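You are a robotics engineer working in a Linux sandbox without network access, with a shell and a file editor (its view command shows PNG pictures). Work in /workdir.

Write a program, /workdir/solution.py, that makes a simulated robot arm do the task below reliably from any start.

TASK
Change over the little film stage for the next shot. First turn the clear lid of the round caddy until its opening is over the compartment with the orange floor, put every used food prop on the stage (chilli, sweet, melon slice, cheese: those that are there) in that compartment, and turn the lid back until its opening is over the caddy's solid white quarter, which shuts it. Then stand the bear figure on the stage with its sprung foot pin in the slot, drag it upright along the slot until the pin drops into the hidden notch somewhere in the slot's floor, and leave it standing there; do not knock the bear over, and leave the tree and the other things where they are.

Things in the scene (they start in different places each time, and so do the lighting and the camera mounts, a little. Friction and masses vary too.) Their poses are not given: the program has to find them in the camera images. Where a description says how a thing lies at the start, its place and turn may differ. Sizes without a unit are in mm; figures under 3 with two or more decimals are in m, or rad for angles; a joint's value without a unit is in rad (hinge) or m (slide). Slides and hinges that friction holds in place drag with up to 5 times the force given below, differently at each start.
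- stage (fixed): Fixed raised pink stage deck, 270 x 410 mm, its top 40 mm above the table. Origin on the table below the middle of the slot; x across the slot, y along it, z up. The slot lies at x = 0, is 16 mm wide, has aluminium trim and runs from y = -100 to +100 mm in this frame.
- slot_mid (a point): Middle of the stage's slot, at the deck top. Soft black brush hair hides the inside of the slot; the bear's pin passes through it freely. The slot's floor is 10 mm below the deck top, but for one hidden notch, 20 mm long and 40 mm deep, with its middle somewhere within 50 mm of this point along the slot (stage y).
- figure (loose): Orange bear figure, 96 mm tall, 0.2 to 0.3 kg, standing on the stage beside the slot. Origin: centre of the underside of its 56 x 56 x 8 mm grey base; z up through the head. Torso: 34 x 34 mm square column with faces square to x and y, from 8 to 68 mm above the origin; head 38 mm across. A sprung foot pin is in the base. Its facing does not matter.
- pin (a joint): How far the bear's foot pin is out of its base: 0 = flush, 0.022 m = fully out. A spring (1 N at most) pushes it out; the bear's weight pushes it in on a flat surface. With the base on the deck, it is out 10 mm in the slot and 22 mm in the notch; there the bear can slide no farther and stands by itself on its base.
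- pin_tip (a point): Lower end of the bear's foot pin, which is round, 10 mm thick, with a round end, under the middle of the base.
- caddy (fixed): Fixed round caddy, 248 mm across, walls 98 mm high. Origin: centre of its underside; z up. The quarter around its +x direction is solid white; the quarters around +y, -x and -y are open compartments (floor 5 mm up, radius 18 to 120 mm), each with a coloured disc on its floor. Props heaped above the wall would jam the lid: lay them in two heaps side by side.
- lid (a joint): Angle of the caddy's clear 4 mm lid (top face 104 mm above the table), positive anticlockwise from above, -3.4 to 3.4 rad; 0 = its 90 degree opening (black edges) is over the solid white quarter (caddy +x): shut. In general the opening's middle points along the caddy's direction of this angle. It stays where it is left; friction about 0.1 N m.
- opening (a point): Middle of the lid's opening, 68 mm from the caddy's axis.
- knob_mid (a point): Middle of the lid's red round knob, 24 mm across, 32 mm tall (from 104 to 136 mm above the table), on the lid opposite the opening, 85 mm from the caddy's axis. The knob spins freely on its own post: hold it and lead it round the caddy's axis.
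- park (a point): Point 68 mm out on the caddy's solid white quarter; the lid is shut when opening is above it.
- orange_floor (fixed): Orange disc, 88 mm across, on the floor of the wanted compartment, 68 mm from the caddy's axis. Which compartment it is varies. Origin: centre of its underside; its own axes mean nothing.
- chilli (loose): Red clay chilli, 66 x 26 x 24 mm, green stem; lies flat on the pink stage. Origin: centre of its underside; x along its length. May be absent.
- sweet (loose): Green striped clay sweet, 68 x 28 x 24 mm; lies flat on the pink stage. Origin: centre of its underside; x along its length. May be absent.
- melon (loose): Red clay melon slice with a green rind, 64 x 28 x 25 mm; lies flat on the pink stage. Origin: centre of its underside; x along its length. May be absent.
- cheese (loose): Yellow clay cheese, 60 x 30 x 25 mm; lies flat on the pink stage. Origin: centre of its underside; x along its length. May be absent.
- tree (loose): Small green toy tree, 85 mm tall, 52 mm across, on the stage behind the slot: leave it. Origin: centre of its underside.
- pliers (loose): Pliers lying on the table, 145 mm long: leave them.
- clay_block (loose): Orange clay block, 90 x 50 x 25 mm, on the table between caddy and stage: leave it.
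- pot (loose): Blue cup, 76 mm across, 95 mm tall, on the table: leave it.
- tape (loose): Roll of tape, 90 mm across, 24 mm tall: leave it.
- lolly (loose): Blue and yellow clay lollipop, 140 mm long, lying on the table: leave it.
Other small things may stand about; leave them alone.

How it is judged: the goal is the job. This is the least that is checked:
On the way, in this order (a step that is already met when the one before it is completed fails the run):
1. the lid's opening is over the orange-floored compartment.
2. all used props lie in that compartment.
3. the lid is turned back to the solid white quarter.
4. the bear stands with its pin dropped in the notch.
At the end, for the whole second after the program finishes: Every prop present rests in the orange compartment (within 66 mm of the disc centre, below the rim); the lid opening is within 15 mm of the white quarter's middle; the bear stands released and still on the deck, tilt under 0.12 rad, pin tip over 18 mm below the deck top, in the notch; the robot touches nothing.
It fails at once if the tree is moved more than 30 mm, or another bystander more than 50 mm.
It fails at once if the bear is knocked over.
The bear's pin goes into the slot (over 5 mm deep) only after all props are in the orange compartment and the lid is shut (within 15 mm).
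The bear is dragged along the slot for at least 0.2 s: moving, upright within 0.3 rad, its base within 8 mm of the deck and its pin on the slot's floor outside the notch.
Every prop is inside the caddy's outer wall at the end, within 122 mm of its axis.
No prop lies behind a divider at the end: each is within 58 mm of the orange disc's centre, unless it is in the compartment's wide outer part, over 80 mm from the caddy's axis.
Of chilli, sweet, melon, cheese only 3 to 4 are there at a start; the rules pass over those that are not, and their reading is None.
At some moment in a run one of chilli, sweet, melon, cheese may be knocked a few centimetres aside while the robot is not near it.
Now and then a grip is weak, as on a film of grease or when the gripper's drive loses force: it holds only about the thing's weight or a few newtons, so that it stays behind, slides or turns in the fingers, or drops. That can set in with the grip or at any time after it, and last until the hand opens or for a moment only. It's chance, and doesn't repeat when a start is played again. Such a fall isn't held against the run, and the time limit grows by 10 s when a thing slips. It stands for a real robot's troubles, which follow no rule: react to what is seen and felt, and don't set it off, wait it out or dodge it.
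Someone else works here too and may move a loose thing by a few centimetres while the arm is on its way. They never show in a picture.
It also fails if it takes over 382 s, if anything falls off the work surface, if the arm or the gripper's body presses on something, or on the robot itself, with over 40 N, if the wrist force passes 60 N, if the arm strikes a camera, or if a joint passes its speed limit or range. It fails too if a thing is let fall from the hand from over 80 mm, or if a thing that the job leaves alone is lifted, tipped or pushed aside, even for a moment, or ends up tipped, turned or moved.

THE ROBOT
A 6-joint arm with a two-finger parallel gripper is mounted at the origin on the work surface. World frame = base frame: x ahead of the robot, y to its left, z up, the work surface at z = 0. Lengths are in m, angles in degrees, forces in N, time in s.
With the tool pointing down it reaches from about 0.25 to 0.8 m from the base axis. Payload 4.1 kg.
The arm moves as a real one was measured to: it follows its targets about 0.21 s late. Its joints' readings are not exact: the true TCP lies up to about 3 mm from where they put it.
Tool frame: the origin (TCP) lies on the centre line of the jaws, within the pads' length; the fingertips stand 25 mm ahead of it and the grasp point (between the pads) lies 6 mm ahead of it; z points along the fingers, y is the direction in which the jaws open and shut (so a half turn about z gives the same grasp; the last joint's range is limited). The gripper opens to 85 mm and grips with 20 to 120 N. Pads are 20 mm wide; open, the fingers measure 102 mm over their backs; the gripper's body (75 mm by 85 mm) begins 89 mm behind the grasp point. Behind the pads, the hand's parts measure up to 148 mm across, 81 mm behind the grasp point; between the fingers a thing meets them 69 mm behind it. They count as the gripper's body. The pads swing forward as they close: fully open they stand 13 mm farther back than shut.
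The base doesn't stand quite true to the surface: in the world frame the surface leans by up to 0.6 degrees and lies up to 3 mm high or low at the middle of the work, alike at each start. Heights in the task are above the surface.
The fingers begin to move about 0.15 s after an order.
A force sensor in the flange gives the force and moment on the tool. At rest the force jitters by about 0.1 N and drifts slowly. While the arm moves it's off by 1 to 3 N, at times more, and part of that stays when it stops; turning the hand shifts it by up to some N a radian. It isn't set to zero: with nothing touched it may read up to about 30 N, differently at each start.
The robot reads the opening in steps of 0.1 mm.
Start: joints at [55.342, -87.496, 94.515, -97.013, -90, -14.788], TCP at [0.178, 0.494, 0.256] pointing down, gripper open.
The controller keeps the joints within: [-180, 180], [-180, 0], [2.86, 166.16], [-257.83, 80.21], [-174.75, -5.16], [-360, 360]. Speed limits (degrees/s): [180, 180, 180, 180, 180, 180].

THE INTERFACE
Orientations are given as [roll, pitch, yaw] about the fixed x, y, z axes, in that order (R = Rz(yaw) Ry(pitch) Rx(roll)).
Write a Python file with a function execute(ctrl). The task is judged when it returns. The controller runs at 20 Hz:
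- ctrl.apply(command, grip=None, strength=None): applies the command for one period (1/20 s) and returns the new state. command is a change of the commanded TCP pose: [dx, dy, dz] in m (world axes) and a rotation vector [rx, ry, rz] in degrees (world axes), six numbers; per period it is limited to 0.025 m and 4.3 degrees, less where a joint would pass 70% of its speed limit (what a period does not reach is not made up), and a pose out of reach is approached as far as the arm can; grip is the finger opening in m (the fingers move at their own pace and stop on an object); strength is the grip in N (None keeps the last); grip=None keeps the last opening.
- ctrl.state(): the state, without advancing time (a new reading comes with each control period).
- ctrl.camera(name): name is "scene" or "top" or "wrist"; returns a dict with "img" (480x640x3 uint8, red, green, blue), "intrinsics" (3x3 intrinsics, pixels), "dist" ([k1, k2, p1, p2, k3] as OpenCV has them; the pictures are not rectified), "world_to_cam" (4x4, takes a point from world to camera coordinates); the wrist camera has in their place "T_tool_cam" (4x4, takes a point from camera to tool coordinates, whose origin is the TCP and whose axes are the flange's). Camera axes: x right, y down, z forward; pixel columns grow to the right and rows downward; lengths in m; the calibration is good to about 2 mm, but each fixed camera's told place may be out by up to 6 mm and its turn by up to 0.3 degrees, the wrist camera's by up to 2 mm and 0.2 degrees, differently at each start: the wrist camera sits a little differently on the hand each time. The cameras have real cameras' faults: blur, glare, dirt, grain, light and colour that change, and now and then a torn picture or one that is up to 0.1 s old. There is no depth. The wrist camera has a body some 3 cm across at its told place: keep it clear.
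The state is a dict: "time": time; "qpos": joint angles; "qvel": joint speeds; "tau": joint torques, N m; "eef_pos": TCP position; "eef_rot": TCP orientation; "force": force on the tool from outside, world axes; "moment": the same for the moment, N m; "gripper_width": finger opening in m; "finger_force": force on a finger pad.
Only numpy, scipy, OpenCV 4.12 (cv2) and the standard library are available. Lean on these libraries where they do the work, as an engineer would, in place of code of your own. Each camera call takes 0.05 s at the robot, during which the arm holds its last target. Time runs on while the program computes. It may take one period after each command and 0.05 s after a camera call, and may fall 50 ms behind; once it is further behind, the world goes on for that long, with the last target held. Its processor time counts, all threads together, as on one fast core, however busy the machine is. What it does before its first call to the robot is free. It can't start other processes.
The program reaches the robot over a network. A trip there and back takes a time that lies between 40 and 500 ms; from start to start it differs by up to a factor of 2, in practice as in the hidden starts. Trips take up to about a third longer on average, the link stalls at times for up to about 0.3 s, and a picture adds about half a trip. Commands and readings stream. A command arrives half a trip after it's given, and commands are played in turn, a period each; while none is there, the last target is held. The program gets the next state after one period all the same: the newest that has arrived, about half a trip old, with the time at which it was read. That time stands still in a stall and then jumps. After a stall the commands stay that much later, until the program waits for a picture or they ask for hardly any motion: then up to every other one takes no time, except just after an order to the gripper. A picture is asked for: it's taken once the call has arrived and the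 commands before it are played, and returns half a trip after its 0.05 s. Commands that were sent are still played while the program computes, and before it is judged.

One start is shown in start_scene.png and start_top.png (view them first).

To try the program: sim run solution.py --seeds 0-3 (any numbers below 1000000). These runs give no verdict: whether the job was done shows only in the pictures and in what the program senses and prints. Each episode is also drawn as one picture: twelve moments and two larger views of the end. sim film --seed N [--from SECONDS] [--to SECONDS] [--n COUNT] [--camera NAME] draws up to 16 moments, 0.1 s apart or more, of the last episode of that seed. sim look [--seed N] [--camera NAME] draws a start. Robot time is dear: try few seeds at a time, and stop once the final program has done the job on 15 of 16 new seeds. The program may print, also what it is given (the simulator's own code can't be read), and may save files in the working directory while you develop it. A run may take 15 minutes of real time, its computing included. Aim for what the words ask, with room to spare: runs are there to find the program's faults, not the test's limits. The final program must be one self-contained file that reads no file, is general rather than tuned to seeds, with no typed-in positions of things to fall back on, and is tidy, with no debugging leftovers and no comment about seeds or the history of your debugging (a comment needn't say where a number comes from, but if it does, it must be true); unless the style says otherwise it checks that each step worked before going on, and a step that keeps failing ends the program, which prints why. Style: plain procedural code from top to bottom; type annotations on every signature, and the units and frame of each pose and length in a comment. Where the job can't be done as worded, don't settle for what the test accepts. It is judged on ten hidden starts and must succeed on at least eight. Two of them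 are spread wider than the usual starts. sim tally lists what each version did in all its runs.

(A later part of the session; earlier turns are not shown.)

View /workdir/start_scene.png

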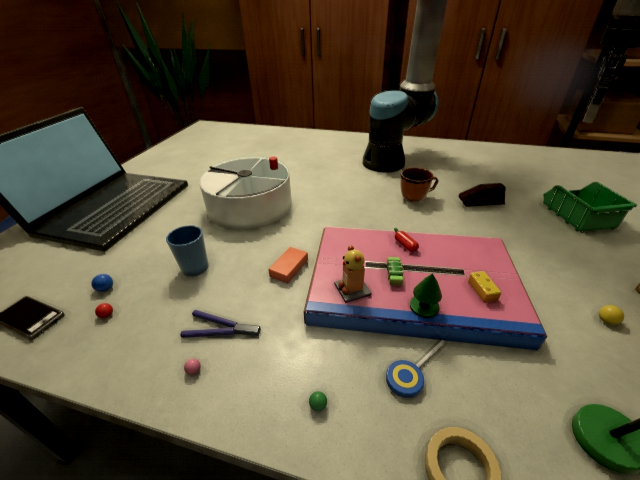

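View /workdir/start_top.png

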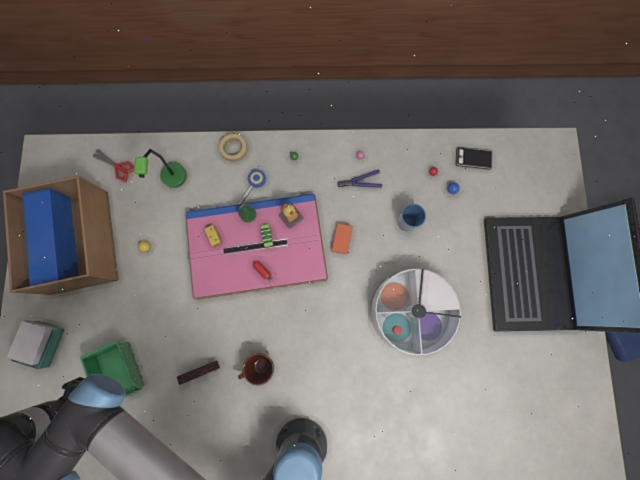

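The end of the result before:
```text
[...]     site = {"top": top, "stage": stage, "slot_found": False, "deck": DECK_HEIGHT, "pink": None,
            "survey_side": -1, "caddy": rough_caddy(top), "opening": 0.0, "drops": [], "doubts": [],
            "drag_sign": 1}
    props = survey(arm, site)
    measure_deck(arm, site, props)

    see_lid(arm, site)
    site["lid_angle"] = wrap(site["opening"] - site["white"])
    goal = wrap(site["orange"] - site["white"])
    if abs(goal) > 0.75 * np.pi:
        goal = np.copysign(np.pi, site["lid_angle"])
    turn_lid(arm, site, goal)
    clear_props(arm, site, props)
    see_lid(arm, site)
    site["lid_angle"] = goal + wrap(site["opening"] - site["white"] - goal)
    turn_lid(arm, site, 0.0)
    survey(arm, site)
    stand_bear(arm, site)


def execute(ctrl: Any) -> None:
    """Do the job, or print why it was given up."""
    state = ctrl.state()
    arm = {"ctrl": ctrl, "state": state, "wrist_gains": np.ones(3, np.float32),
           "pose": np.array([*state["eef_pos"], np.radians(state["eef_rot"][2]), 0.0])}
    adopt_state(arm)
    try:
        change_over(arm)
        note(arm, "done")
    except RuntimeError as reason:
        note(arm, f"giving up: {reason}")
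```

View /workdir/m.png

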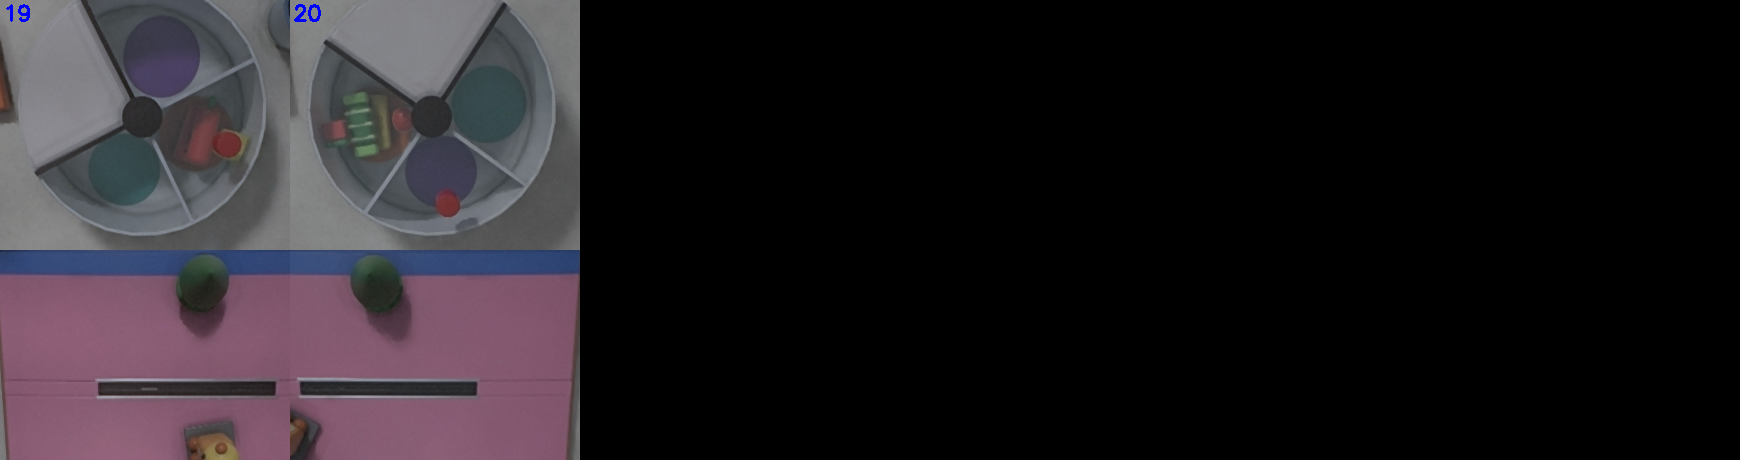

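```bash
cd /workdir; cat > e9.py <<'E'
from ed import *
import ed
rep('''    pink = rgb[rgb[:, 0] > 1.08 * rgb[:, 1] + 10]
''','''    hue, saturation = hue_saturation(rgb)
    pink = rgb[(hue > -70) & (hue < 0) & (saturation > 0.05) & (rgb[:, 0] > 0.5 * np.percentile(rgb[:, 0], 90))]
''')
rep('''    red_from = max(0.5 * deck_hue, -14.0)
''','''    red_from = max(0.5 * deck_hue, -14.0)
    deck_saturation = max(deck_saturation, 0.22)  # overexposure pales the deck but not the shadows on it
''')
rep('deck_colour(view, site["stage"])[0], 0.7','site["pink"][0], 0.7')
rep('''    top["pink"] = deck_colour(top, stage)
''','')
func('is_stray','''
def is_stray(site: Record, prop: Record) -> bool:
    """Whether a find is a prop: a good fit and, on the table, not there in the first top picture."""
    footprint = grid(prop["place"], (0.024, 0.010), 0.002)  # world, m
    before = colours(sample(site["top"], footprint, prop["floor"] + PROP_HEIGHT / 2), site["pink"])
    was_there = np.mean(before["red"] + before["yellow"] + before["green"]) > 0.4
    return prop["quality"] > 0.52 and not (was_there and prop["floor"] < site["deck"])
''')
func('follow','''
def ease(seconds: float) -> Array:
    """Shares (0 to 1) of a smooth move, one a period, that would take seconds at its peak speed."""
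    count = int(max(seconds * np.pi / 2, 0.4) / PERIOD) + 1
    return (1 - np.cos(np.pi * np.arange(1, count + 1) / count)) / 2


def follow(arm: Record, poses: list[Array], stop: Guard | None = None) -> bool:
    """Step through poses (world), one a period; False if the guard stopped the move."""
    for pose in poses:
        state = step(arm, pose)
        if stop and stop(state):
            return False
    return True


def force_guard(arm: Record, limit: float) -> Guard:
    """A guard that trips when the wrist force has changed by more than a limit (N) from now."""
    rest = arm["state"]["force"]

    def tripped(state: Record) -> bool:
        return np.linalg.norm(state["force"] - rest) > limit

    return tripped
''')
rep("follow(arm, lambda share: start + share * change, seconds, stop)","follow(arm, [start + share * change for share in ease(seconds)], stop)")
func('lower','''
def lower(arm: Record, goal: Array, speed: float = SLOW) -> bool:
    """Go down to a pose (world) at a peak speed (m/s); on meeting anything, go back and return False."""
    start, bumped = arm["pose"], force_guard(arm, 9.0)
    clear = glide(arm, goal, speed, bumped) and follow(arm, [goal] * 14, bumped)  # readings come late
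    if not clear:
        note(arm, "met something on the way down")
        relief = min(arm["state"]["eef_pos"][2] + 0.003, arm["pose"][2] + 0.02)  # TCP world z, m
        step(arm, at_height(arm["pose"], relief))
        glide(arm, start)
    return clear
''')
ed.s=ed.s.replace("Callable[[Record], bool]","Guard")
rep("Record = dict[str, Any]\n","Record = dict[str, Any]\nGuard = Callable[[Record], bool]  # given the robot's state, says whether to stop a move\n")
rep('''    orange = max((90, 180, 270), key=lambda turn: warmth[(white + turn) % 360]) + white
''','''    compartments = (white + np.array([90, 180, 270])) % 360  # degrees
    orange = compartments[np.argmax(warmth[compartments])]
''')
rep("warmth[orange % 360]","warmth[orange]")
func('nearest_prop','''
def nearest_prop(props: list[Record], xy: Array, within: float) -> Record | None:
    """The prop nearest to world xy, if it is within a distance (m)."""
    distances = [np.linalg.norm(prop["place"][:2] - xy) for prop in props]
    return props[np.argmin(distances)] if props and min(distances) < within else None
''')
func('measure_deck','''
def feel_deck(arm: Record, site: Record, props: list[Record]) -> bool:
    """Touch a bare spot on the deck with shut fingers to learn its world height; False if that fails."""
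    spots = grid(site["stage"], (0.09, 0.15), 0.01).reshape(-1, 2)  # world, m
    spots = spots[np.abs(to_local(site["stage"], spots)[:, 0]) > 0.025]
    things = np.array([site["bear"], site["tree"]] + [prop["place"][:2] for prop in props])
    room = np.minimum(np.linalg.norm(spots[:, None] - things, axis=-1).min(1), 0.12)  # m
    spot = spots[np.argmax(room - 0.1 * np.linalg.norm(spots - site["stage"][:2], axis=1))]
    obstacles = columns(site, {"floor": site["deck"]}, props)
    poses = [tip_pose(np.array([*spot, site["deck"] + 0.006]), site["stage"][2] + turn, 0, 0)
             for turn in (0, -np.pi / 4, np.pi / 4)]  # world, the tips 6 mm above the nominal deck
    pose = poses[np.argmax([min(clearance(pose, 0, obstacles), 0.04) for pose in poses])]
    step(arm, arm["pose"], 0.0)
    glide(arm, at_height(pose, site["deck"] + TRAVEL_HEIGHT))
    glide(arm, shifted(pose, 0.03 * UP))
    touched = creep(arm, -UP, 0.018, 0.0009) if lower(arm, pose) else None
    if touched is not None:
        site["deck"] = touched[2] - tip_reach(0)
        note(arm, f"deck felt at world z = {site['deck']:.4f} m")
    return touched is not None
''')
rep('''    props = survey(arm, site)
    measure_deck(arm, site, props)
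''','''    props = survey(arm, site)
    if not (feel_deck(arm, site, props) or feel_deck(arm, site, survey(arm, site))):
        give_up("cannot feel the deck where it should be")
''')
rep('''        rest = arm["state"]["force"]
        if not follow(arm, arc, abs(turn) / np.radians(40),
                      lambda state: np.linalg.norm(state["force"] - rest) > 22):
''','''        if not follow(arm, arc, force_guard(arm, 22.0)):
''')
rep('''
    def arc(share: float) -> Array:
        knob = site["caddy"] + KNOB_ORBIT * heading(start + share * turn)
        return tip_pose(np.array([*knob, tips]), yaw + share * turn, 0, KNOB_WIDTH)

''','''    arc = [tip_pose(np.array([*(site["caddy"] + KNOB_ORBIT * heading(start + angle)), tips]),
                    yaw + angle, 0, KNOB_WIDTH)
           for angle in turn * np.append(0, ease(abs(turn) / LID_RATE))]  # poses, world
''')
ed.s=ed.s.replace("arc(0)","arc[0]").replace("step(arm, arm[\"pose\"], 0.055)","step(arm, arm[\"pose\"], KNOB_OPENING)").replace("set_jaws(arm, 0.055)","set_jaws(arm, KNOB_OPENING)")
rep('''def see_lid(''','''KNOB_OPENING = 0.055  # m
LID_RATE = np.radians(40)  # peak, rad/s


def see_lid(''')
rep('''    return max(grasps, key=lambda grasp: grasp["merit"])''','''    return grasps[np.argmax([grasp["merit"] for grasp in grasps])]''')
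func('detour','''
def detour(site: Record, start: Array, goal: Array) -> list[Array]:
    """A waypoint (world x, y in m), if one is needed, that keeps a load from passing over bear or tree."""
    options = [[]] + [[spot] for spot in grid(site["stage"], (0.1, 0.15), 0.05).reshape(-1, 2)]
    costs = []
    for via in options:
        route = [start, *via, goal]
        points = np.concatenate([np.linspace(a, b, 30) for a, b in zip(route, route[1:])])
        gap = min(np.linalg.norm(points - site[name], axis=1).min() for name in ("bear", "tree"))  # m
        length = np.linalg.norm(np.diff(route, axis=0), axis=1).sum()  # m
        costs.append(length + 0.03 * len(via) + 10 * max(0.07 - gap, 0))
    return options[np.argmin(costs)]
''')
func('deliver','''
def heap_poses(site: Record, grasp: Record, number: int, yaw_now: float) -> tuple[Array, Array, Array]:
    """Poses (world) for a prop that follows a number of others: on its heap, and between the heaps
    a little higher and at the highest from which it may be let go."""
    compartment = np.array([*site["caddy"], site["orange"]])  # place, world
    side = 0 if grasp["turn"] else (-1) ** number * (0.7 if abs(grasp["shift"]) > 0.012 else 1)
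    # A prop held off its middle goes in with the fingers on its outer half, where there is more room.
    turn = site["orange"] + np.pi * (grasp["shift"] < 0) - yaw_now
    yaw = yaw_now + wrap(turn, 2 * np.pi if grasp["shift"] else np.pi)
    # One held aslant hangs lower, and one held end to end spans both heaps; m.
    extra = (PROP_SIZE[0] / 2 + abs(grasp["shift"])) * abs(np.sin(grasp["tilt"])) + 0.01 * bool(grasp["turn"])
    release = RELEASE_HEIGHTS[min(number + falls_near_opening(site), MOST_PROPS - 1)] + extra

    def pose(across: float, height: float) -> Array:
        """The pose (world) with the prop across the middle line (m) and at a height above the table (m)."""
        xy = to_world(compartment, [HEAP_RADIUS if across else ENTRY_RADIUS, across])
        tips = site["deck"] - DECK_HEIGHT + min(height, HIGHEST_RELEASE) + TIP_GAP  # world z, m
        return tip_pose(np.array([*(xy + grasp["shift"] * heading(yaw)), tips]),
                        yaw + HEAP_FAN * across / HEAP_OFFSET, 0, PROP_SIZE[1])

    return pose(side * HEAP_OFFSET, release), pose(0, release + 0.015), pose(0, HIGHEST_RELEASE)


def is_empty(state: Record) -> bool:
    """Whether the shut jaws hold no prop."""
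    return state["gripper_width"] < 0.014  # m


def deliver(arm: Record, site: Record, grasp: Record, number: int) -> bool:
    """Carry the held prop to its heap, after a number of others, and let go; False if it is lost."""
    start = arm["pose"]
    heap, between, entry = heap_poses(site, grasp, number, start[3])
    high = max(site["deck"] + TRAVEL_HEIGHT, start[2] + 0.045)  # TCP world z, m
    vias = [np.array([*xy, high, (start[3] + entry[3]) / 2, 0]) for xy in detour(site, start[:2], entry[:2])]
    if all(glide(arm, pose, CARRY, is_empty) for pose in (at_height(start, high), *vias, at_height(entry, high))):
        settle(arm)
    if not is_empty(arm["state"]):
        if not (lower(arm, entry, 0.12) or lower(arm, entry, 0.03)):
            give_up("the way into the compartment is blocked")
        if not (lower(arm, heap, 0.05) or lower(arm, between, 0.03)):
            settle(arm)
    held = not is_empty(arm["state"])
    if held:
        set_jaws(arm, min(arm["state"]["gripper_width"] + 0.011, FULLY_OPEN))
    else:
        site["drops"].append(np.array(arm["state"]["eef_pos"][:2]))
        note(arm, "the prop slipped out")
    if floor_under(site, arm["pose"][:2]) is None and arm["pose"][2] <= entry[2]:
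        glide(arm, shifted(entry, 0.01 * UP))  # out by the middle of the opening
    return held
''')
rep('''HEAP_RADIUS, HEAP_OFFSET = 0.075, 0.017  # m, along and across the compartment's middle line
''','''ENTRY_RADIUS, HEAP_RADIUS = 0.072, 0.075  # m from the caddy's axis, along the compartment's middle line
HEAP_OFFSET, HEAP_FAN = 0.017, 0.07  # m across that line, and rad that each heap is turned outward
''')
rep('''TIP_GAP = ''','''HIGHEST_RELEASE = 0.078  # m above the table
TIP_GAP = ''')
rep("FAST, SLOW = 0.35, 0.08  # peak TCP speeds, m/s","FAST, CARRY, SLOW = 0.35, 0.28, 0.08  # peak TCP speeds, m/s\nFULLY_OPEN = 0.085  # m")
rep("(opening / 0.085)","(opening / FULLY_OPEN)")
rep('step(arm, arm["pose"], 0.085)','step(arm, arm["pose"], FULLY_OPEN)')
rep("(np.pi / 2, 0.085, 0, tilt)","(np.pi / 2, FULLY_OPEN, 0, tilt)")
rep('''    at rest; the arm then returns to where it began.''','''    at rest; the arm then backs to where the contact began.''')
rep('''swings the fingers from straight down towards that heading. A place is [x, y, yaw] in the world.
''','''swings the fingers from straight down towards that heading. A place is [x, y, yaw] in the world;
its own frame has x along that yaw. A map is a picture resampled on a level grid of world points.

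Two records are passed along: arm (the controller, its last state and the commanded pose) and
site (what is known of the scene, all in the world frame).
''')
save()
E
python3 e9.py; grep -n lambda solution.py; awk 'length>115{print FILENAME": "FNR}' solution.py; sed -n '1,420p' solution.py
```

```bash
cd /workdir; sed -n '/- the lid$/,/^def search/p' solution.py
```

```text
solution.py: 808
"""Change over the film stage: props into the caddy, lid shut, bear into the notch.

Units are m, rad, N and s. Frames:
  world  the robot's base: x ahead, y left, z up.
  tool   origin at the TCP: z along the fingers, y along the jaws' travel, x towards the camera.
  stage  origin at the slot's middle: x across the slot (away from the robot), y along it.
  caddy  origin on its axis; angles are world headings, anticlockwise from above.
A pose is [x, y, z, yaw, tilt] of the TCP in the world: yaw is the heading of tool x, and tilt
swings the fingers from straight down towards that heading. A place is [x, y, yaw] in the world;
its own frame has x along that yaw. A map is a picture resampled on a level grid of world points.

Two records are passed along: arm (the controller, its last state and the commanded pose) and
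site (what is known of the scene, all in the world frame).
"""
from typing import Any, Callable, NoReturn

import cv2
import numpy as np
from scipy.spatial.transform import Rotation

Array = np.ndarray
Record = dict[str, Any]
Guard = Callable[[Record], bool]  # given the robot's state, says whether to stop a move

# Things: sizes in m, heights in m above what the thing stands on.
DECK_HEIGHT = 0.040
DECK_HALF = np.array([0.135, 0.205])  # stage x, y
SLOT_SIZE = (0.200, 0.016)
PROP_SIZE = (0.064, 0.028)
PROP_HEIGHT = 0.025
BASE_SIDE, BASE_HEIGHT = 0.056, 0.008
HEAD_RADIUS, HEAD_HEIGHT = 0.019, 0.077
TORSO_WIDTH = 0.034
CADDY_RADIUS, LID_HEIGHT = 0.124, 0.104
HUB_RADIUS = 0.020
DISC_RADIUS, DISC_ORBIT, DISC_HEIGHT = 0.044, 0.068, 0.006
KNOB_WIDTH, KNOB_ORBIT, KNOB_TOP = 0.024, 0.085, 0.136

# The part of the table in which the stage and the caddy are sought: a place (world) and half sizes, m.
WORK_MIDDLE, WORK_HALF = np.array([0.55, 0.0, 0.0]), (0.45, 0.7)


# ---------------------------------------------------------------- geometry

def wrap(angle: float, period: float = 2 * np.pi) -> float:
    """The equivalent angle (rad) nearest to zero."""
    return (angle + period / 2) % period - period / 2


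def heading(angle: float) -> Array:
    """Unit vector (world x, y) of a heading in rad."""
    return np.array([np.cos(angle), np.sin(angle)])


def to_world(place: Array, local: Any) -> Array:
    """Points (m) from the frame of a place to world x, y."""
    return place[:2] + np.asarray(local) @ np.array([heading(place[2]), heading(place[2] + np.pi / 2)])


def to_local(place: Array, xy: Array) -> Array:
    """Points (m) from world x, y to the frame of a place."""
    return (xy - place[:2]) @ np.array([heading(place[2]), heading(place[2] + np.pi / 2)]).T


def tool_rotation(pose: Array) -> Rotation:
    """Rotation from the tool frame to the world for a pose."""
    return Rotation.from_euler("xyz", [np.pi, -pose[4], pose[3]])


# ---------------------------------------------------------------- pictures

def sample(view: Record, xy: Array, z: float) -> Array:
    """Colours (RGB, 0 outside the picture) seen at a grid of world points xy at world height z (m)."""
    to_cam = view["world_to_cam"]
    cam = xy @ to_cam[:3, :2].T + z * to_cam[:3, 2] + to_cam[:3, 3]
    x, y = cam[..., 0] / cam[..., 2], cam[..., 1] / cam[..., 2]
    k1, k2, p1, p2, k3 = view["dist"]
    r2 = x * x + y * y
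    gain = 1 + r2 * (k1 + r2 * (k2 + r2 * k3))
    lens = view["intrinsics"]
    u = lens[0, 0] * (x * gain + 2 * p1 * x * y + p2 * (r2 + 2 * x * x)) + lens[0, 2]
    v = lens[1, 1] * (y * gain + 2 * p2 * x * y + p1 * (r2 + 2 * y * y)) + lens[1, 2]
    u[(r2 > 1.1) | (cam[..., 2] <= 0)] = -9
    return cv2.remap(view["img"], u.astype(np.float32), v.astype(np.float32), cv2.INTER_LINEAR)


def grid(place: Array, half: Any, cell: float) -> Array:
    """World x, y (m) of a map centred on a place: rows along its x, columns along its y."""
    rows, cols = (np.arange(-round(h / cell), round(h / cell) + 1) * cell for h in half)
    return to_world(place, np.stack(np.meshgrid(rows, cols, indexing="ij"), -1))


def ramp(value: Array, low: float, high: float) -> Array:
    """Soft threshold: 0 at low, 1 at high."""
    return np.clip((value - low) / (high - low), 0, 1).astype(np.float32)


def white_balance(view: Record, xy: Array) -> Array:
    """Make the table neutral in a picture, given world points xy (m) mostly on it; return the RGB gains."""
    rgb = sample(view, xy, 0.0).reshape(-1, 3)
    rgb = rgb[rgb.min(1) > 0.6 * np.percentile(rgb.min(1), 80)]
    gains = np.median(rgb.mean(1, keepdims=True) / rgb, 0).astype(np.float32)
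    view["img"] = view["img"] * gains
    return gains


def hue_saturation(rgb: Array) -> tuple[Array, Array]:
    """Hue (degrees: red 0, yellow 60, pink below 0; white glare leaves it alone) and saturation."""
    chroma = rgb @ np.exp(2j * np.pi / 3 * np.arange(3))
    return np.degrees(np.angle(chroma)), np.abs(chroma) / (rgb.max(-1) + 5)


def colours(rgb: Array, pink: Array) -> Record:
    """Evidence maps (0 to 1) of the colours that matter, judged against the deck's own pink (RGB)."""
    hue, saturation = hue_saturation(rgb)
    deck_hue, deck_saturation = hue_saturation(pink)
    red_from = max(0.5 * deck_hue, -14.0)
    deck_saturation = max(deck_saturation, 0.22)  # overexposure pales the deck but not the shadows on it
    return {
        "red": ramp(saturation, 0.14, 0.21) * ramp(hue, red_from - 3, red_from + 3) * ramp(hue, 26, 18),
        "yellow": ramp(saturation, 0.14, 0.22) * ramp(hue, 18, 26) * ramp(hue, 72, 62),
        "green": ramp(saturation, 0.06, 0.12) * ramp(hue, 62, 72) * ramp(hue, 165, 150),
        "grey": ramp(saturation, 0.8 * deck_saturation, 0.4 * deck_saturation)
        * ramp(rgb.max(-1), 235, 205) * ramp(rgb.max(-1), 4, 12),
    }


def disc_mean(evidence: Array, cell: float, inner: float, outer: float) -> Array:
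    """Mean of a map over a ring (radii in m) round each of its cells."""
    n = int(outer / cell) + 1
    radius = np.hypot(*np.mgrid[-n:n + 1, -n:n + 1]) * cell
    kernel = ramp(radius, outer + cell / 2, outer - cell / 2) * (radius >= inner)
    return cv2.filter2D(evidence, -1, kernel / kernel.sum(), borderType=cv2.BORDER_CONSTANT)


def peak(score: Array) -> tuple[int, ...]:
    """Index of a map's highest cell."""
    return np.unravel_index(np.argmax(score), score.shape)


def match_box(evidence: Array, cell: float, size: tuple[float, float], depth: float,
              angles: Array) -> tuple[Array, Array]:
    """Per cell, the best score and angle (rad, map frame) of a rectangle (m) centred there.

    The score is the evidence down to depth (m) inside its outline less that just outside it.
    """
    band = min(depth, max(0.006, 0.15 * min(size)))
    n = int((np.hypot(*size) / 2 + band) / cell) + 2
    offsets = np.moveaxis(np.mgrid[-n:n + 1, -n:n + 1], 0, -1) * cell
    scores = []
    for angle in angles:
        out = (np.abs(to_local(np.array([0, 0, angle]), offsets)) - np.array(size) / 2).max(-1)
        within = ramp(out, cell / 2, -cell / 2)
        inside, outside = within * (out > -depth), (1 - within) * (out < band)
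        kernel = inside / inside.sum() - outside / outside.sum()
        scores.append(cv2.filter2D(evidence, -1, kernel, borderType=cv2.BORDER_CONSTANT))
    return np.max(scores, 0), angles[np.argmax(scores, 0)]


# ---------------------------------------------------------------- finding the fixed things

def rough_stage(top: Record) -> Array | None:
    """The stage's place (world), roughly: a pink rectangle in the top picture."""
    cell, stripe = 0.005, 0.02  # m; a blue stripe runs along the deck's far edge
    xy = grid(WORK_MIDDLE, WORK_HALF, cell)
    hue, saturation = hue_saturation(cv2.GaussianBlur(sample(top, xy, DECK_HEIGHT), (0, 0), 0.7))
    pink = ramp(saturation, 0.03, 0.08) * ramp(hue, -80, -70) * ramp(hue, 10, 0)
    size = (2 * DECK_HALF[0] - stripe, 2 * DECK_HALF[1])
    score, angle = match_box(pink, cell, size, 1.0, np.radians(np.arange(-60, 61, 2.0)))
    best = peak(score)
    return np.array([*(xy[best] + stripe / 2 * heading(angle[best])), angle[best]]) if score[best] > 0.3 else None


def rough_caddy(top: Record) -> Array:
    """The caddy's axis (world x, y in m): a round rim with a dark hub in the top picture."""
    cell = 0.003
    xy = grid(WORK_MIDDLE, WORK_HALF, cell)
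    grey = cv2.GaussianBlur(sample(top, xy, LID_HEIGHT).mean(-1), (0, 0), 1)
    edge = (cv2.Sobel(grey, -1, 0, 1) + 1j * cv2.Sobel(grey, -1, 1, 0)) ** 2
    edge /= np.abs(edge) + 400
    rows, cols = np.mgrid[-45:46, -45:46]
    ring = np.abs(np.hypot(rows, cols) * cell - CADDY_RADIUS) < cell
    radial = ring * np.exp(2j * np.arctan2(cols, rows)) / ring.sum()
    rim = cv2.filter2D(edge.real, -1, radial.real) + cv2.filter2D(edge.imag, -1, radial.imag)
    hub = 1 - disc_mean(grey, cell, 0, 0.016) / (disc_mean(grey, cell, 0.026, 0.040) + 1)
    return xy[peak(rim + 0.5 * np.clip(hub, 0, 0.5))]


def deck_colour(view: Record, stage: Array) -> Array | None:
    """The deck's typical colour (RGB) in a picture, if enough of it shows."""
    rgb = sample(view, grid(stage, DECK_HALF - 0.025, 0.005), DECK_HEIGHT).reshape(-1, 3)
    hue, saturation = hue_saturation(rgb)
    pink = rgb[(hue > -70) & (hue < 0) & (saturation > 0.05) & (rgb[:, 0] > 0.5 * np.percentile(rgb[:, 0], 90))]
    return np.median(pink, 0) if len(pink) > 0.25 * len(rgb) else None


def find_slot(view: Record, stage: Array, deck: float) -> Array | None:
    """The stage's place (world) from its dark slot, near a known place; deck is its world z (m)."""
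    for cell, spread, reach in ((0.002, 0.06, 0.035), (0.0007, 0.012, 0.005)):
        xy = grid(stage, (reach + 0.02, reach + 0.11), cell)
        red = sample(view, xy, deck)[..., 0]
        dark = ramp(red / np.median(red), 0.75, 0.4)
        score, angle = match_box(dark, cell, SLOT_SIZE[::-1], 0.008, np.linspace(-spread, spread, 9))
        best = peak(score)
        stage = np.array([*xy[best], stage[2] + angle[best]])
    return stage if score[best] > 0.3 else None


def polar(view: Record, centre: Array, radii: Array, z: float) -> Array:
    """Colours round a centre (world, m) at world height z: a row per degree, a column per radius."""
    rays = heading(np.radians(np.arange(360))).T
    return sample(view, centre + rays[:, None] * radii[:, None], z)


def find_lid(view: Record, guess: Array, table: float) -> tuple[Array, float] | None:
    """The caddy's axis (world x, y in m) and its opening's heading (rad), seen from above the axis."""
    cell = 0.0007
    xy = grid(np.array([*guess, 0.0]), (0.06, 0.06), cell)
    bright = np.log(sample(view, xy, table + LID_HEIGHT).max(-1) + 10)
    hub = disc_mean(bright, cell, HUB_RADIUS, HUB_RADIUS + 0.004) - disc_mean(bright, cell, 0, HUB_RADIUS)
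    centre = xy[peak(hub)]
    bright = np.log(polar(view, centre, np.linspace(0.035, 0.115, 40), table + LID_HEIGHT).max(-1) + 10)
    lines = np.clip(np.minimum(np.roll(bright, 5, 0), np.roll(bright, -5, 0)) - bright, 0, 0.6).mean(1)
    lines = (np.roll(lines, 1) + lines + np.roll(lines, -1)) / 3
    rgb = polar(view, centre, KNOB_ORBIT + np.linspace(-0.007, 0.007, 8), table + KNOB_TOP).mean(1)
    knob = ramp(1 - rgb[:, 1] / (rgb[:, 0] + 1), 0.05, 0.2)
    score = np.sqrt(np.roll(lines, 45) * np.roll(lines, -45)) * np.roll(knob, 180)
    if hub.max() < 0.2 or score.max() < 0.08:
        return None
    weight = np.clip(score - 0.5 * score.max(), 0, None)
    return centre, float(np.angle(weight @ np.exp(1j * np.radians(np.arange(360)))))


def find_quarters(view: Record, centre: Array, table: float) -> tuple[float, float] | None:
    """Headings (rad) of the white quarter and the orange compartment, seen from above the axis."""
    cell = 0.001
    xy = grid(np.array([*centre, 0.0]), (0.125, 0.125), cell)
    rgb = sample(view, xy, table + DISC_HEIGHT) + 4
    tint = rgb / rgb.mean(-1, keepdims=True)
    rim = np.abs(np.linalg.norm(xy - centre, axis=-1) - 0.118) < 0.004
    tint -= np.median(tint[rim], 0)
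    coloured = ramp(np.linalg.norm(tint, axis=-1), 0.06, 0.14)
    discs = disc_mean(coloured, cell, 0, DISC_RADIUS)
    discs -= disc_mean(coloured, cell, DISC_RADIUS, DISC_RADIUS + 0.005)
    warmth = disc_mean(tint[..., 0] - tint[..., 2], cell, 0, 0.03)
    orbit = np.round((0.125 + DISC_ORBIT * heading(np.radians(np.arange(360)))) / cell).astype(int)
    discs, warmth = discs[tuple(orbit)], warmth[tuple(orbit)]
    score = sum(np.roll(discs, -turn) for turn in (90, 180, 270)) - discs
    white = int(np.argmax(score))
    compartments = (white + np.array([90, 180, 270])) % 360  # degrees
    orange = compartments[np.argmax(warmth[compartments])]
    if score[white] < 1.0 or warmth[orange] < 0.15:
        return None
    return wrap(np.radians(white)), wrap(np.radians(orange))


# ---------------------------------------------------------------- finding the loose things

def past_deck_edge(site: Record, xy: Array) -> Array:
    """How far (m) world points xy lie outside the deck's edge; negative on the deck."""
    return (np.abs(to_local(site["stage"], xy)) - DECK_HALF).max(-1)


def over_slot(site: Record, xy: Array) -> Array:
    """Which world points xy (m) lie over the slot or its trim."""
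    return (np.abs(to_local(site["stage"], xy)) < np.array(SLOT_SIZE[::-1]) / 2 + 0.005).all(-1)


def find_bear(view: Record, site: Record, around: Array, half: Any) -> Array | None:
    """World x, y (m) of a round yellow head above a grey base, within half (m) of a place."""
    cell = 0.002
    xy = grid(around, np.add(half, 0.03), cell)
    head = colours(sample(view, xy, site["deck"] + HEAD_HEIGHT), site["pink"])
    base = colours(sample(view, xy, site["deck"] + BASE_HEIGHT), site["pink"])
    grey = base["grey"] * (past_deck_edge(site, xy) < 0) * ~over_slot(site, xy)
    filled = np.clip(base["grey"] + base["yellow"] + base["red"], 0, 1)
    score = (disc_mean(head["yellow"] + 0.7 * head["red"], cell, 0, HEAD_RADIUS)
             * disc_mean(filled, cell, 0, 0.028)
             * ramp(disc_mean(grey, cell, 0.02, 0.032), -0.05, 0.2))
    return xy[peak(score)] if score.max() > 0.6 else None


def fit_base(view: Record, site: Record, guess: Array) -> Array | None:
    """The bear's place (world) from the outline of its square base, seen from straight above."""
    place = np.array([*guess, 0.0])
    for cell, angles in ((0.0012, np.arange(-45, 45, 5.0)), (0.0005, np.arange(-4, 4.1, 1.0))):
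        xy = grid(place, (0.055, 0.055), cell)
        grey = colours(sample(view, xy, site["deck"] + BASE_HEIGHT), site["pink"])["grey"]
        grey[over_slot(site, xy)] = 0.5  # grey too, so it says nothing either way
        score, angle = match_box(grey, cell, (BASE_SIDE, BASE_SIDE), 0.004, np.radians(angles))
        best = peak(score * (np.linalg.norm(xy - guess, axis=-1) < 0.010))
        place = np.array([*xy[best], place[2] + angle[best]])
    return place if score[best] > 0.2 else None


def find_tree(view: Record, site: Record) -> Array | None:
    """World x, y (m) of the round dark green patch behind the slot; its gloss greys it in part."""
    cell = 0.002
    xy = grid(site["stage"], DECK_HALF + 0.03, cell)
    rgb = sample(view, xy, site["deck"] + 0.025) + 4
    greenness = 2 * rgb[..., 1] / (rgb[..., 0] + rgb[..., 2])
    dark = ramp(rgb[..., 0] / site["pink"][0], 0.7, 0.55) * (rgb[..., 1] > 4)
    foliage = dark * ramp(greenness, 0.88, 1.0) * (to_local(site["stage"], xy)[..., 0] > 0.015)
    score = disc_mean(foliage, cell, 0.012, 0.025) * ramp(
        disc_mean(ramp(greenness, 1.05, 1.2), cell, 0, 0.025), 0.05, 0.25)
    return xy[peak(score)] if score.max() > 0.55 else None


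def sight_lines(view: Record, xy: Array, z: float, height: float) -> Array:
    """World x, y (m) at which the lines of sight to world points (xy, z) cross another world height."""
    eye = np.linalg.inv(view["world_to_cam"])[:3, 3]
    return eye[:2] + (xy - eye[:2]) * (eye[2] - height) / (eye[2] - z)


def nearest_prop(props: list[Record], xy: Array, within: float) -> Record | None:
    """The prop nearest to world xy, if it is within a distance (m)."""
    distances = [np.linalg.norm(prop["place"][:2] - xy) for prop in props]
    return props[np.argmin(distances)] if props and min(distances) < within else None


def prop_maps(view: Record, site: Record, xy: Array, z: float) -> Array:
    """Maps (at world xy, z) of the cheese's, sweet's, chilli's and melon's colours, less bear and tree."""
    rgb = sample(view, xy, z)
    seen = colours(rgb, site["pink"])
    free = np.ones(xy.shape[:2], np.float32)
    for name, layers in (("bear", [(h, 0.027) for h in (0.015, 0.03, 0.045, 0.06, 0.075, 0.09)]),
                         ("tree", [(0.005, 0.026), (0.025, 0.028), (0.05, 0.02), (0.075, 0.008)])):
        for height, radius in layers:  # m above the deck, m
            crossing = sight_lines(view, xy, z, site["deck"] + height)
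            free[np.linalg.norm(crossing - site[name], axis=-1) < radius] = 0
    # The deck's brown rim, and the slot's dark hair in some lights, have a reddish hue.
    on_deck = sight_lines(view, xy, z, site["deck"])
    seen["red"][np.abs(past_deck_edge(site, on_deck) + 0.001) < 0.004] = 0
    seen["red"][over_slot(site, on_deck) & (rgb[..., 0] < 0.65 * site["pink"][0])] = 0
    melon = cv2.morphologyEx(seen["red"] + seen["green"], cv2.MORPH_CLOSE, np.ones((5, 5)))
    return free * np.array([seen["yellow"], seen["green"], seen["red"], melon])


def outline_prop(evidence: Array, xy: Array, cell: float, guess: Array) -> Record | None:
    """The place (world) and width (m) of the patch in a map at a guessed place, if it has a prop's size."""
    offset = np.abs(to_local(guess, xy))
    body = ((evidence > 0.5) & (offset < (0.040, 0.020)).all(-1)).astype(np.uint8)
    body = cv2.morphologyEx(body, cv2.MORPH_OPEN, np.ones((3, 3)))
    if body.sum() * cell ** 2 < 0.0002:
        return None
    points = xy[cv2.fillConvexPoly(body, cv2.convexHull(cv2.findNonZero(body)), 1) > 0]
    spread, axes = np.linalg.eigh(np.cov(points.T))
    width, length = np.sqrt(12 * spread)
    if not (0.044 < length < 0.077 and width < 0.8 * length):
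        return None
    return {"place": np.array([*points.mean(0), np.arctan2(axes[1, 1], axes[0, 1])]), "width": width}


def find_props(view: Record, site: Record, around: Array, half: Any, floor: float) -> list[Record]:
    """The props within half (m) of a place, taken to lie on a surface at world height floor (m)."""
    cell = 0.0015
    xy = grid(around, np.add(half, 0.04), cell)
    maps = prop_maps(view, site, xy, floor + PROP_HEIGHT / 2)
    fits = [match_box(m, cell, PROP_SIZE, 1.0, np.radians(np.arange(0, 180, 10.0))) for m in maps]
    scores = np.array([score for score, _ in fits]) * (np.abs(to_local(around, xy)) <= half).all(-1)
    props = []
    while scores.max() > 0.38:
        kind, row, col = peak(scores)
        quality = float(scores.max())
        guess = np.array([*xy[row, col], around[2] + fits[kind][1][row, col]])
        scores[:, (np.abs(to_local(guess, xy)) < (0.05, 0.022)).all(-1)] = 0
        prop = outline_prop(maps[kind], xy, cell, guess)
        if prop is not None and nearest_prop(props, prop["place"][:2], 0.024) is None:
            props.append({**prop, "floor": floor, "quality": quality})
            maps[:, (np.abs(to_local(prop["place"], xy)) < (0.034, 0.016)).all(-1)] = 0
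    return props


def find_clutter(view: Record, site: Record, prop: Record) -> Array:
    """Other things on the table round a prop, as upright cylinders [world x, y, radius, top z] in m."""
    cell, z = 0.002, prop["floor"] + PROP_HEIGHT / 2
    xy = grid(prop["place"], (0.07, 0.09), cell)
    rgb = sample(view, xy, z)
    taken = (hue_saturation(rgb)[1] > 0.25) | (rgb.max(-1) < 0.3 * np.median(rgb.max(-1)))
    taken &= (np.abs(to_local(prop["place"], xy)) > (0.037, 0.019)).any(-1) & (rgb.max(-1) > 0)
    for height in (prop["floor"], site["deck"]):
        taken &= past_deck_edge(site, sight_lines(view, xy, z, height)) > 0.003
    taken = cv2.morphologyEx(taken.astype(np.uint8), cv2.MORPH_OPEN, np.ones((3, 3)))
    bulky = cv2.morphologyEx(taken, cv2.MORPH_OPEN, cv2.getStructuringElement(cv2.MORPH_ELLIPSE, (28, 28)))
    tops = prop["floor"] + np.where(bulky, 0.10, 0.04)
    return np.dstack([xy, np.full(tops.shape, 0.002), tops])[::2, ::2][taken[::2, ::2] > 0]


# ---------------------------------------------------------------- moving the arm

PERIOD = 0.05  # s
FAST, CARRY, SLOW = 0.35, 0.28, 0.08  # peak TCP speeds, m/s
FULLY_OPEN = 0.085  # m
TURN_RATE = np.radians(60)  # peak, rad/s
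TRAVEL_HEIGHT = 0.160  # TCP above the deck, m: a held prop clears the bear and the knob
SURVEY_HEIGHT = 0.430  # TCP world z, m: the wrist camera sees the whole stage or caddy
CAMERA_IN_TOOL = np.array([0.067, -0.015, -0.164])  # nominal mount, tool frame, m; for aiming only
# The arm's links, m: shoulder above the base, the wrist's two offsets, wrist centre to TCP.
SHOULDER_HEIGHT, WRIST_SIDE, WRIST_LINK, TOOL_LENGTH = 0.1625, 0.133, 0.100, 0.283
UP = np.array([0.0, 0.0, 1.0])  # world
TRIES = 4


def give_up(reason: str) -> NoReturn:
    """End the program."""
    raise RuntimeError(reason)


def note(arm: Record, text: str) -> None:
    """Print a line of progress."""
    print(f"{arm['state']['time']:6.1f} s  {text}")


def tip_reach(opening: float) -> float:
    """How far (m, tool z) the fingertips stand ahead of the TCP at an opening (m)."""
    return 0.025 - 0.013 * (opening / FULLY_OPEN) ** 2.5


def adopt_state(arm: Record) -> None:
    """Take the resting arm's measured TCP (world) as the controller's target."""
```

```text
# ---------------------------------------------------------------- the lid

KNOB_OPENING = 0.055  # m
LID_RATE = np.radians(40)  # peak, rad/s


def see_lid(arm: Record, site: Record) -> None:
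    """Update the caddy's axis and the lid's opening, and at first the quarters, from above the axis."""
    table = site["deck"] - DECK_HEIGHT
    for offset in ((0.01, 0), (0.02, 0.03), (0.02, -0.03), (0.04, 0)):  # world, m: out of any glare
        view = look_from(arm, site, site["caddy"] + offset, SURVEY_HEIGHT, 0.0)
        lid = find_lid(view, site["caddy"], table)
        if lid is None:
            continue
        site["caddy"], site["opening"] = lid
        if "orange" in site:
            return
        quarters = find_quarters(view, site["caddy"], table)
        if quarters is not None:
            site["white"], site["orange"] = quarters
            return
    give_up("cannot make out the caddy's lid and compartments")


def lead_knob(arm: Record, site: Record, turn: float) -> None:
    """Take the knob and lead it round the caddy's axis by an angle (rad, anticlockwise)."""
    start = site["opening"] + np.pi
    yaw = wrap(start + turn / 2, np.pi) - turn / 2
    tips = site["deck"] - DECK_HEIGHT + LID_HEIGHT + 0.013  # world z, m
    arc = [tip_pose(np.array([*(site["caddy"] + KNOB_ORBIT * heading(start + angle)), tips]),
                    yaw + angle, 0, KNOB_WIDTH)
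           for angle in turn * np.append(0, ease(abs(turn) / LID_RATE))]  # poses, world
    step(arm, arm["pose"], KNOB_OPENING)
    glide(arm, shifted(arc[0], 0.04 * UP))
    if not lower(arm, arc[0]):
        return
    width = set_jaws(arm, 0.0, 20.0)
    if abs(width - KNOB_WIDTH) < 0.005:
        # The jaws lie along the path and leave a little play, so the stiff arm never fights the axis.
        set_jaws(arm, KNOB_WIDTH + 0.0015, 20.0)
        if not follow(arm, arc, force_guard(arm, 22.0)):
            note(arm, "the lid resists")
        wait(arm, 0.5)
    else:
        note(arm, "missed the knob")
    set_jaws(arm, KNOB_OPENING)


def turn_lid(arm: Record, site: Record, goal: float) -> None:
    """Turn the lid to a joint angle (rad, 0 = shut) and see that it is there."""
    for attempt in range(TRIES + 1):
        error = goal - site["lid_angle"]
        if abs(error) < np.radians(3.5):
            note(arm, f"lid at {np.degrees(site['lid_angle']):.0f} degrees")
            return
        if attempt < TRIES:
            lead_knob(arm, site, error)
            see_lid(arm, site)
            halfway = goal - error / 2
            site["lid_angle"] = halfway + wrap(site["opening"] - site["white"] - halfway)
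    give_up("the lid will not turn to where it is wanted")


# ---------------------------------------------------------------- the props

FEWEST_PROPS, MOST_PROPS = 3, 4
ENTRY_RADIUS, HEAP_RADIUS = 0.072, 0.075  # m from the caddy's axis, along the compartment's middle line
HEAP_OFFSET, HEAP_FAN = 0.017, 0.07  # m across that line, and rad that each heap is turned outward
RELEASE_HEIGHTS = (0.026, 0.038, 0.056, 0.068)  # m above the table: underside of each prop in turn
HIGHEST_RELEASE = 0.078  # m above the table
TIP_GAP = 0.005  # m from the fingertips to the surface under a prop


def grasp_pose(prop: Record, grasp: Record) -> Array:
    """The pose (world) at which a planned grasp closes on a prop."""
    yaw = grasp["yaw"] + wrap(prop["place"][2] + grasp["turn"] - grasp["yaw"], np.pi)
    xy = prop["place"][:2] + (grasp["shift"] + 0.007 * np.tan(grasp["tilt"])) * heading(yaw)
    tips = prop["floor"] + TIP_GAP + 0.010 * abs(np.sin(grasp["tilt"]))
    return tip_pose(np.array([*xy, tips]), yaw, grasp["tilt"], grasp["width"])


def plan_grasp(prop: Record, obstacles: Array) -> Record:
    """The plainest grasp that keeps the hand clear; across the prop if possible, else end to end.

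    turn (rad) is from the prop's length to tool x; shift (m) is from its middle along tool x.
    """
    choices = [(0.0, opening, shift, tilt) for opening in (0.056, 0.044) for shift in (0, -0.01, 0.01, -0.018, 0.018)
               for tilt in (0, -0.3, 0.3, -0.55, 0.55)]
    choices += [(np.pi / 2, FULLY_OPEN, 0, tilt) for tilt in (0, -0.3, 0.3)]
    grasps = []
    for turn, opening, shift, tilt in choices:
        yaw = wrap(prop["place"][2] + turn, np.pi)
        grasp = {"turn": turn, "yaw": yaw, "opening": opening, "shift": shift, "tilt": tilt,
                 "width": PROP_SIZE[0 if turn else 1] - 0.004}
        grasp["gap"] = clearance(grasp_pose(prop, grasp), opening, obstacles)
        awkward = 0.25 * abs(shift) + 0.008 * abs(tilt) + 0.005 * turn + 0.002 * (opening < 0.05)
        grasp["merit"] = min(grasp["gap"], 0.009) - awkward
        grasps.append(grasp)
    return grasps[np.argmax([grasp["merit"] for grasp in grasps])]


def doubted(site: Record, xy: Array) -> bool:
    """Whether a failed close look counts: not if the thing has been seen at this world xy again since."""
    fresh = all(np.linalg.norm(xy - earlier) > 0.004 for earlier in site["doubts"])
    site["doubts"].append(xy)
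    return fresh


def aim(arm: Record, site: Record, prop: Record) -> tuple[Record, Record] | None:
    """Look at a prop from straight above; return it as now seen, and the grasp for it."""
    floor, place = prop["floor"], prop["place"]
    yaw = wrap(place[2], np.pi)
    view = look_from(arm, site, place[:2] + 0.02 * heading(yaw),
                     max(floor, site["deck"]) + TRAVEL_HEIGHT + 0.02, yaw)
    bear = find_bear(view, site, np.array([*site["bear"], 0.0]), (0.05, 0.05))
    if bear is not None:
        site["bear"] = bear
    for _ in range(2):  # from afar, a prop that has fallen beside the deck can seem to lie on it
        props = find_props(view, site, place, (0.09, 0.09), floor)
        prop = nearest_prop(props, place[:2], 0.06)
        floor = None if prop is None else floor_under(site, prop["place"][:2])
        if floor is None:
            return None
        if floor == prop["floor"]:
            break
    obstacles = columns(site, prop, props)
    if prop["floor"] < site["deck"]:
        obstacles = np.vstack([obstacles, find_clutter(view, site, prop)])
    return prop, plan_grasp(prop, obstacles)


def pick(arm: Record, site: Record, prop: Record, grasp: Record) -> bool:
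    """Check from close by that a prop is still in place, then grip it; True if it is held."""
    floor = prop["floor"]
    pose = grasp_pose(prop, grasp)
    step(arm, arm["pose"], grasp["opening"])
    glide(arm, at_height(pose, max(floor, site["deck"]) + TRAVEL_HEIGHT - 0.02))
    glide(arm, shifted(pose, 0.032 * UP))
    close = find_props(picture(arm, "wrist"), site, prop["place"], (0.02, 0.02), floor)
    close = nearest_prop(close, prop["place"][:2], 0.008)
    if close is not None and abs(wrap(close["place"][2] - prop["place"][2], np.pi)) < 0.25:
        pose = (pose + grasp_pose(close, grasp)) / 2
    elif doubted(site, prop["place"][:2]):
        note(arm, "the prop seems to have moved")
        return False
    if floor == site["deck"]:
        arrived = lower(arm, pose, 0.05)
    else:  # this surface's height has not been felt
        arrived = lower(arm, pose, 0.05) and creep(arm, -UP, 0.019, 0.0008) is not None
        swing = tip_reach(grasp["width"]) - tip_reach(grasp["opening"])
        glide(arm, shifted(arm["pose"], (TIP_GAP + swing) * UP), SLOW)
    if arrived and grip(arm, grasp["opening"], 25.0) > 0.016:
        return True
    note(arm, "missed the prop")
    set_jaws(arm, grasp["opening"])
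    return False


def detour(site: Record, start: Array, goal: Array) -> list[Array]:
    """A waypoint (world x, y in m), if one is needed, that keeps a load from passing over bear or tree."""
    options = [[]] + [[spot] for spot in grid(site["stage"], (0.1, 0.15), 0.05).reshape(-1, 2)]
    costs = []
    for via in options:
        route = [start, *via, goal]
        points = np.concatenate([np.linspace(a, b, 30) for a, b in zip(route, route[1:])])
        gap = min(np.linalg.norm(points - site[name], axis=1).min() for name in ("bear", "tree"))  # m
        length = np.linalg.norm(np.diff(route, axis=0), axis=1).sum()  # m
        costs.append(length + 0.03 * len(via) + 10 * max(0.07 - gap, 0))
    return options[np.argmin(costs)]


def falls_near_opening(site: Record) -> int:
    """How many props have slipped so near the open compartment that they may lie in it."""
    opening = site["caddy"] + DISC_ORBIT * heading(site["orange"])
    return sum(np.linalg.norm(xy - opening) < 0.12 for xy in site["drops"])


def heap_poses(site: Record, grasp: Record, number: int, yaw_now: float) -> tuple[Array, Array, Array]:
    """Poses (world) for a prop that follows a number of others: on its heap, and between the heaps
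    a little higher and at the highest from which it may be let go."""
    compartment = np.array([*site["caddy"], site["orange"]])  # place, world
    side = 0 if grasp["turn"] else (-1) ** number * (0.7 if abs(grasp["shift"]) > 0.012 else 1)
    # A prop held off its middle goes in with the fingers on its outer half, where there is more room.
    turn = site["orange"] + np.pi * (grasp["shift"] < 0) - yaw_now
    yaw = yaw_now + wrap(turn, 2 * np.pi if grasp["shift"] else np.pi)
    # One held aslant hangs lower, and one held end to end spans both heaps; m.
    extra = (PROP_SIZE[0] / 2 + abs(grasp["shift"])) * abs(np.sin(grasp["tilt"])) + 0.01 * bool(grasp["turn"])
    release = RELEASE_HEIGHTS[min(number + falls_near_opening(site), MOST_PROPS - 1)] + extra

    def pose(across: float, height: float) -> Array:
        """The pose (world) with the prop across the middle line (m) and at a height above the table (m)."""
        xy = to_world(compartment, [HEAP_RADIUS if across else ENTRY_RADIUS, across])
        tips = site["deck"] - DECK_HEIGHT + min(height, HIGHEST_RELEASE) + TIP_GAP  # world z, m
        return tip_pose(np.array([*(xy + grasp["shift"] * heading(yaw)), tips]),
                        yaw + HEAP_FAN * across / HEAP_OFFSET, 0, PROP_SIZE[1])

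    return pose(side * HEAP_OFFSET, release), pose(0, release + 0.015), pose(0, HIGHEST_RELEASE)


def is_empty(state: Record) -> bool:
    """Whether the shut jaws hold no prop."""
    return state["gripper_width"] < 0.014  # m


def deliver(arm: Record, site: Record, grasp: Record, number: int) -> bool:
    """Carry the held prop to its heap, after a number of others, and let go; False if it is lost."""
    start = arm["pose"]
    heap, between, entry = heap_poses(site, grasp, number, start[3])
    high = max(site["deck"] + TRAVEL_HEIGHT, start[2] + 0.045)  # TCP world z, m
    vias = [np.array([*xy, high, (start[3] + entry[3]) / 2, 0]) for xy in detour(site, start[:2], entry[:2])]
    if all(glide(arm, pose, CARRY, is_empty) for pose in (at_height(start, high), *vias, at_height(entry, high))):
        settle(arm)
    if not is_empty(arm["state"]):
        if not (lower(arm, entry, 0.12) or lower(arm, entry, 0.03)):
            give_up("the way into the compartment is blocked")
        if not (lower(arm, heap, 0.05) or lower(arm, between, 0.03)):
            settle(arm)
    held = not is_empty(arm["state"])
    if held:
        set_jaws(arm, min(arm["state"]["gripper_width"] + 0.011, FULLY_OPEN))
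    else:
        site["drops"].append(np.array(arm["state"]["eef_pos"][:2]))
        note(arm, "the prop slipped out")
    if floor_under(site, arm["pose"][:2]) is None and arm["pose"][2] <= entry[2]:
        glide(arm, shifted(entry, 0.01 * UP))  # out by the middle of the opening
    return held


def search(arm: Record, site: Record) -> list[Record]:
```

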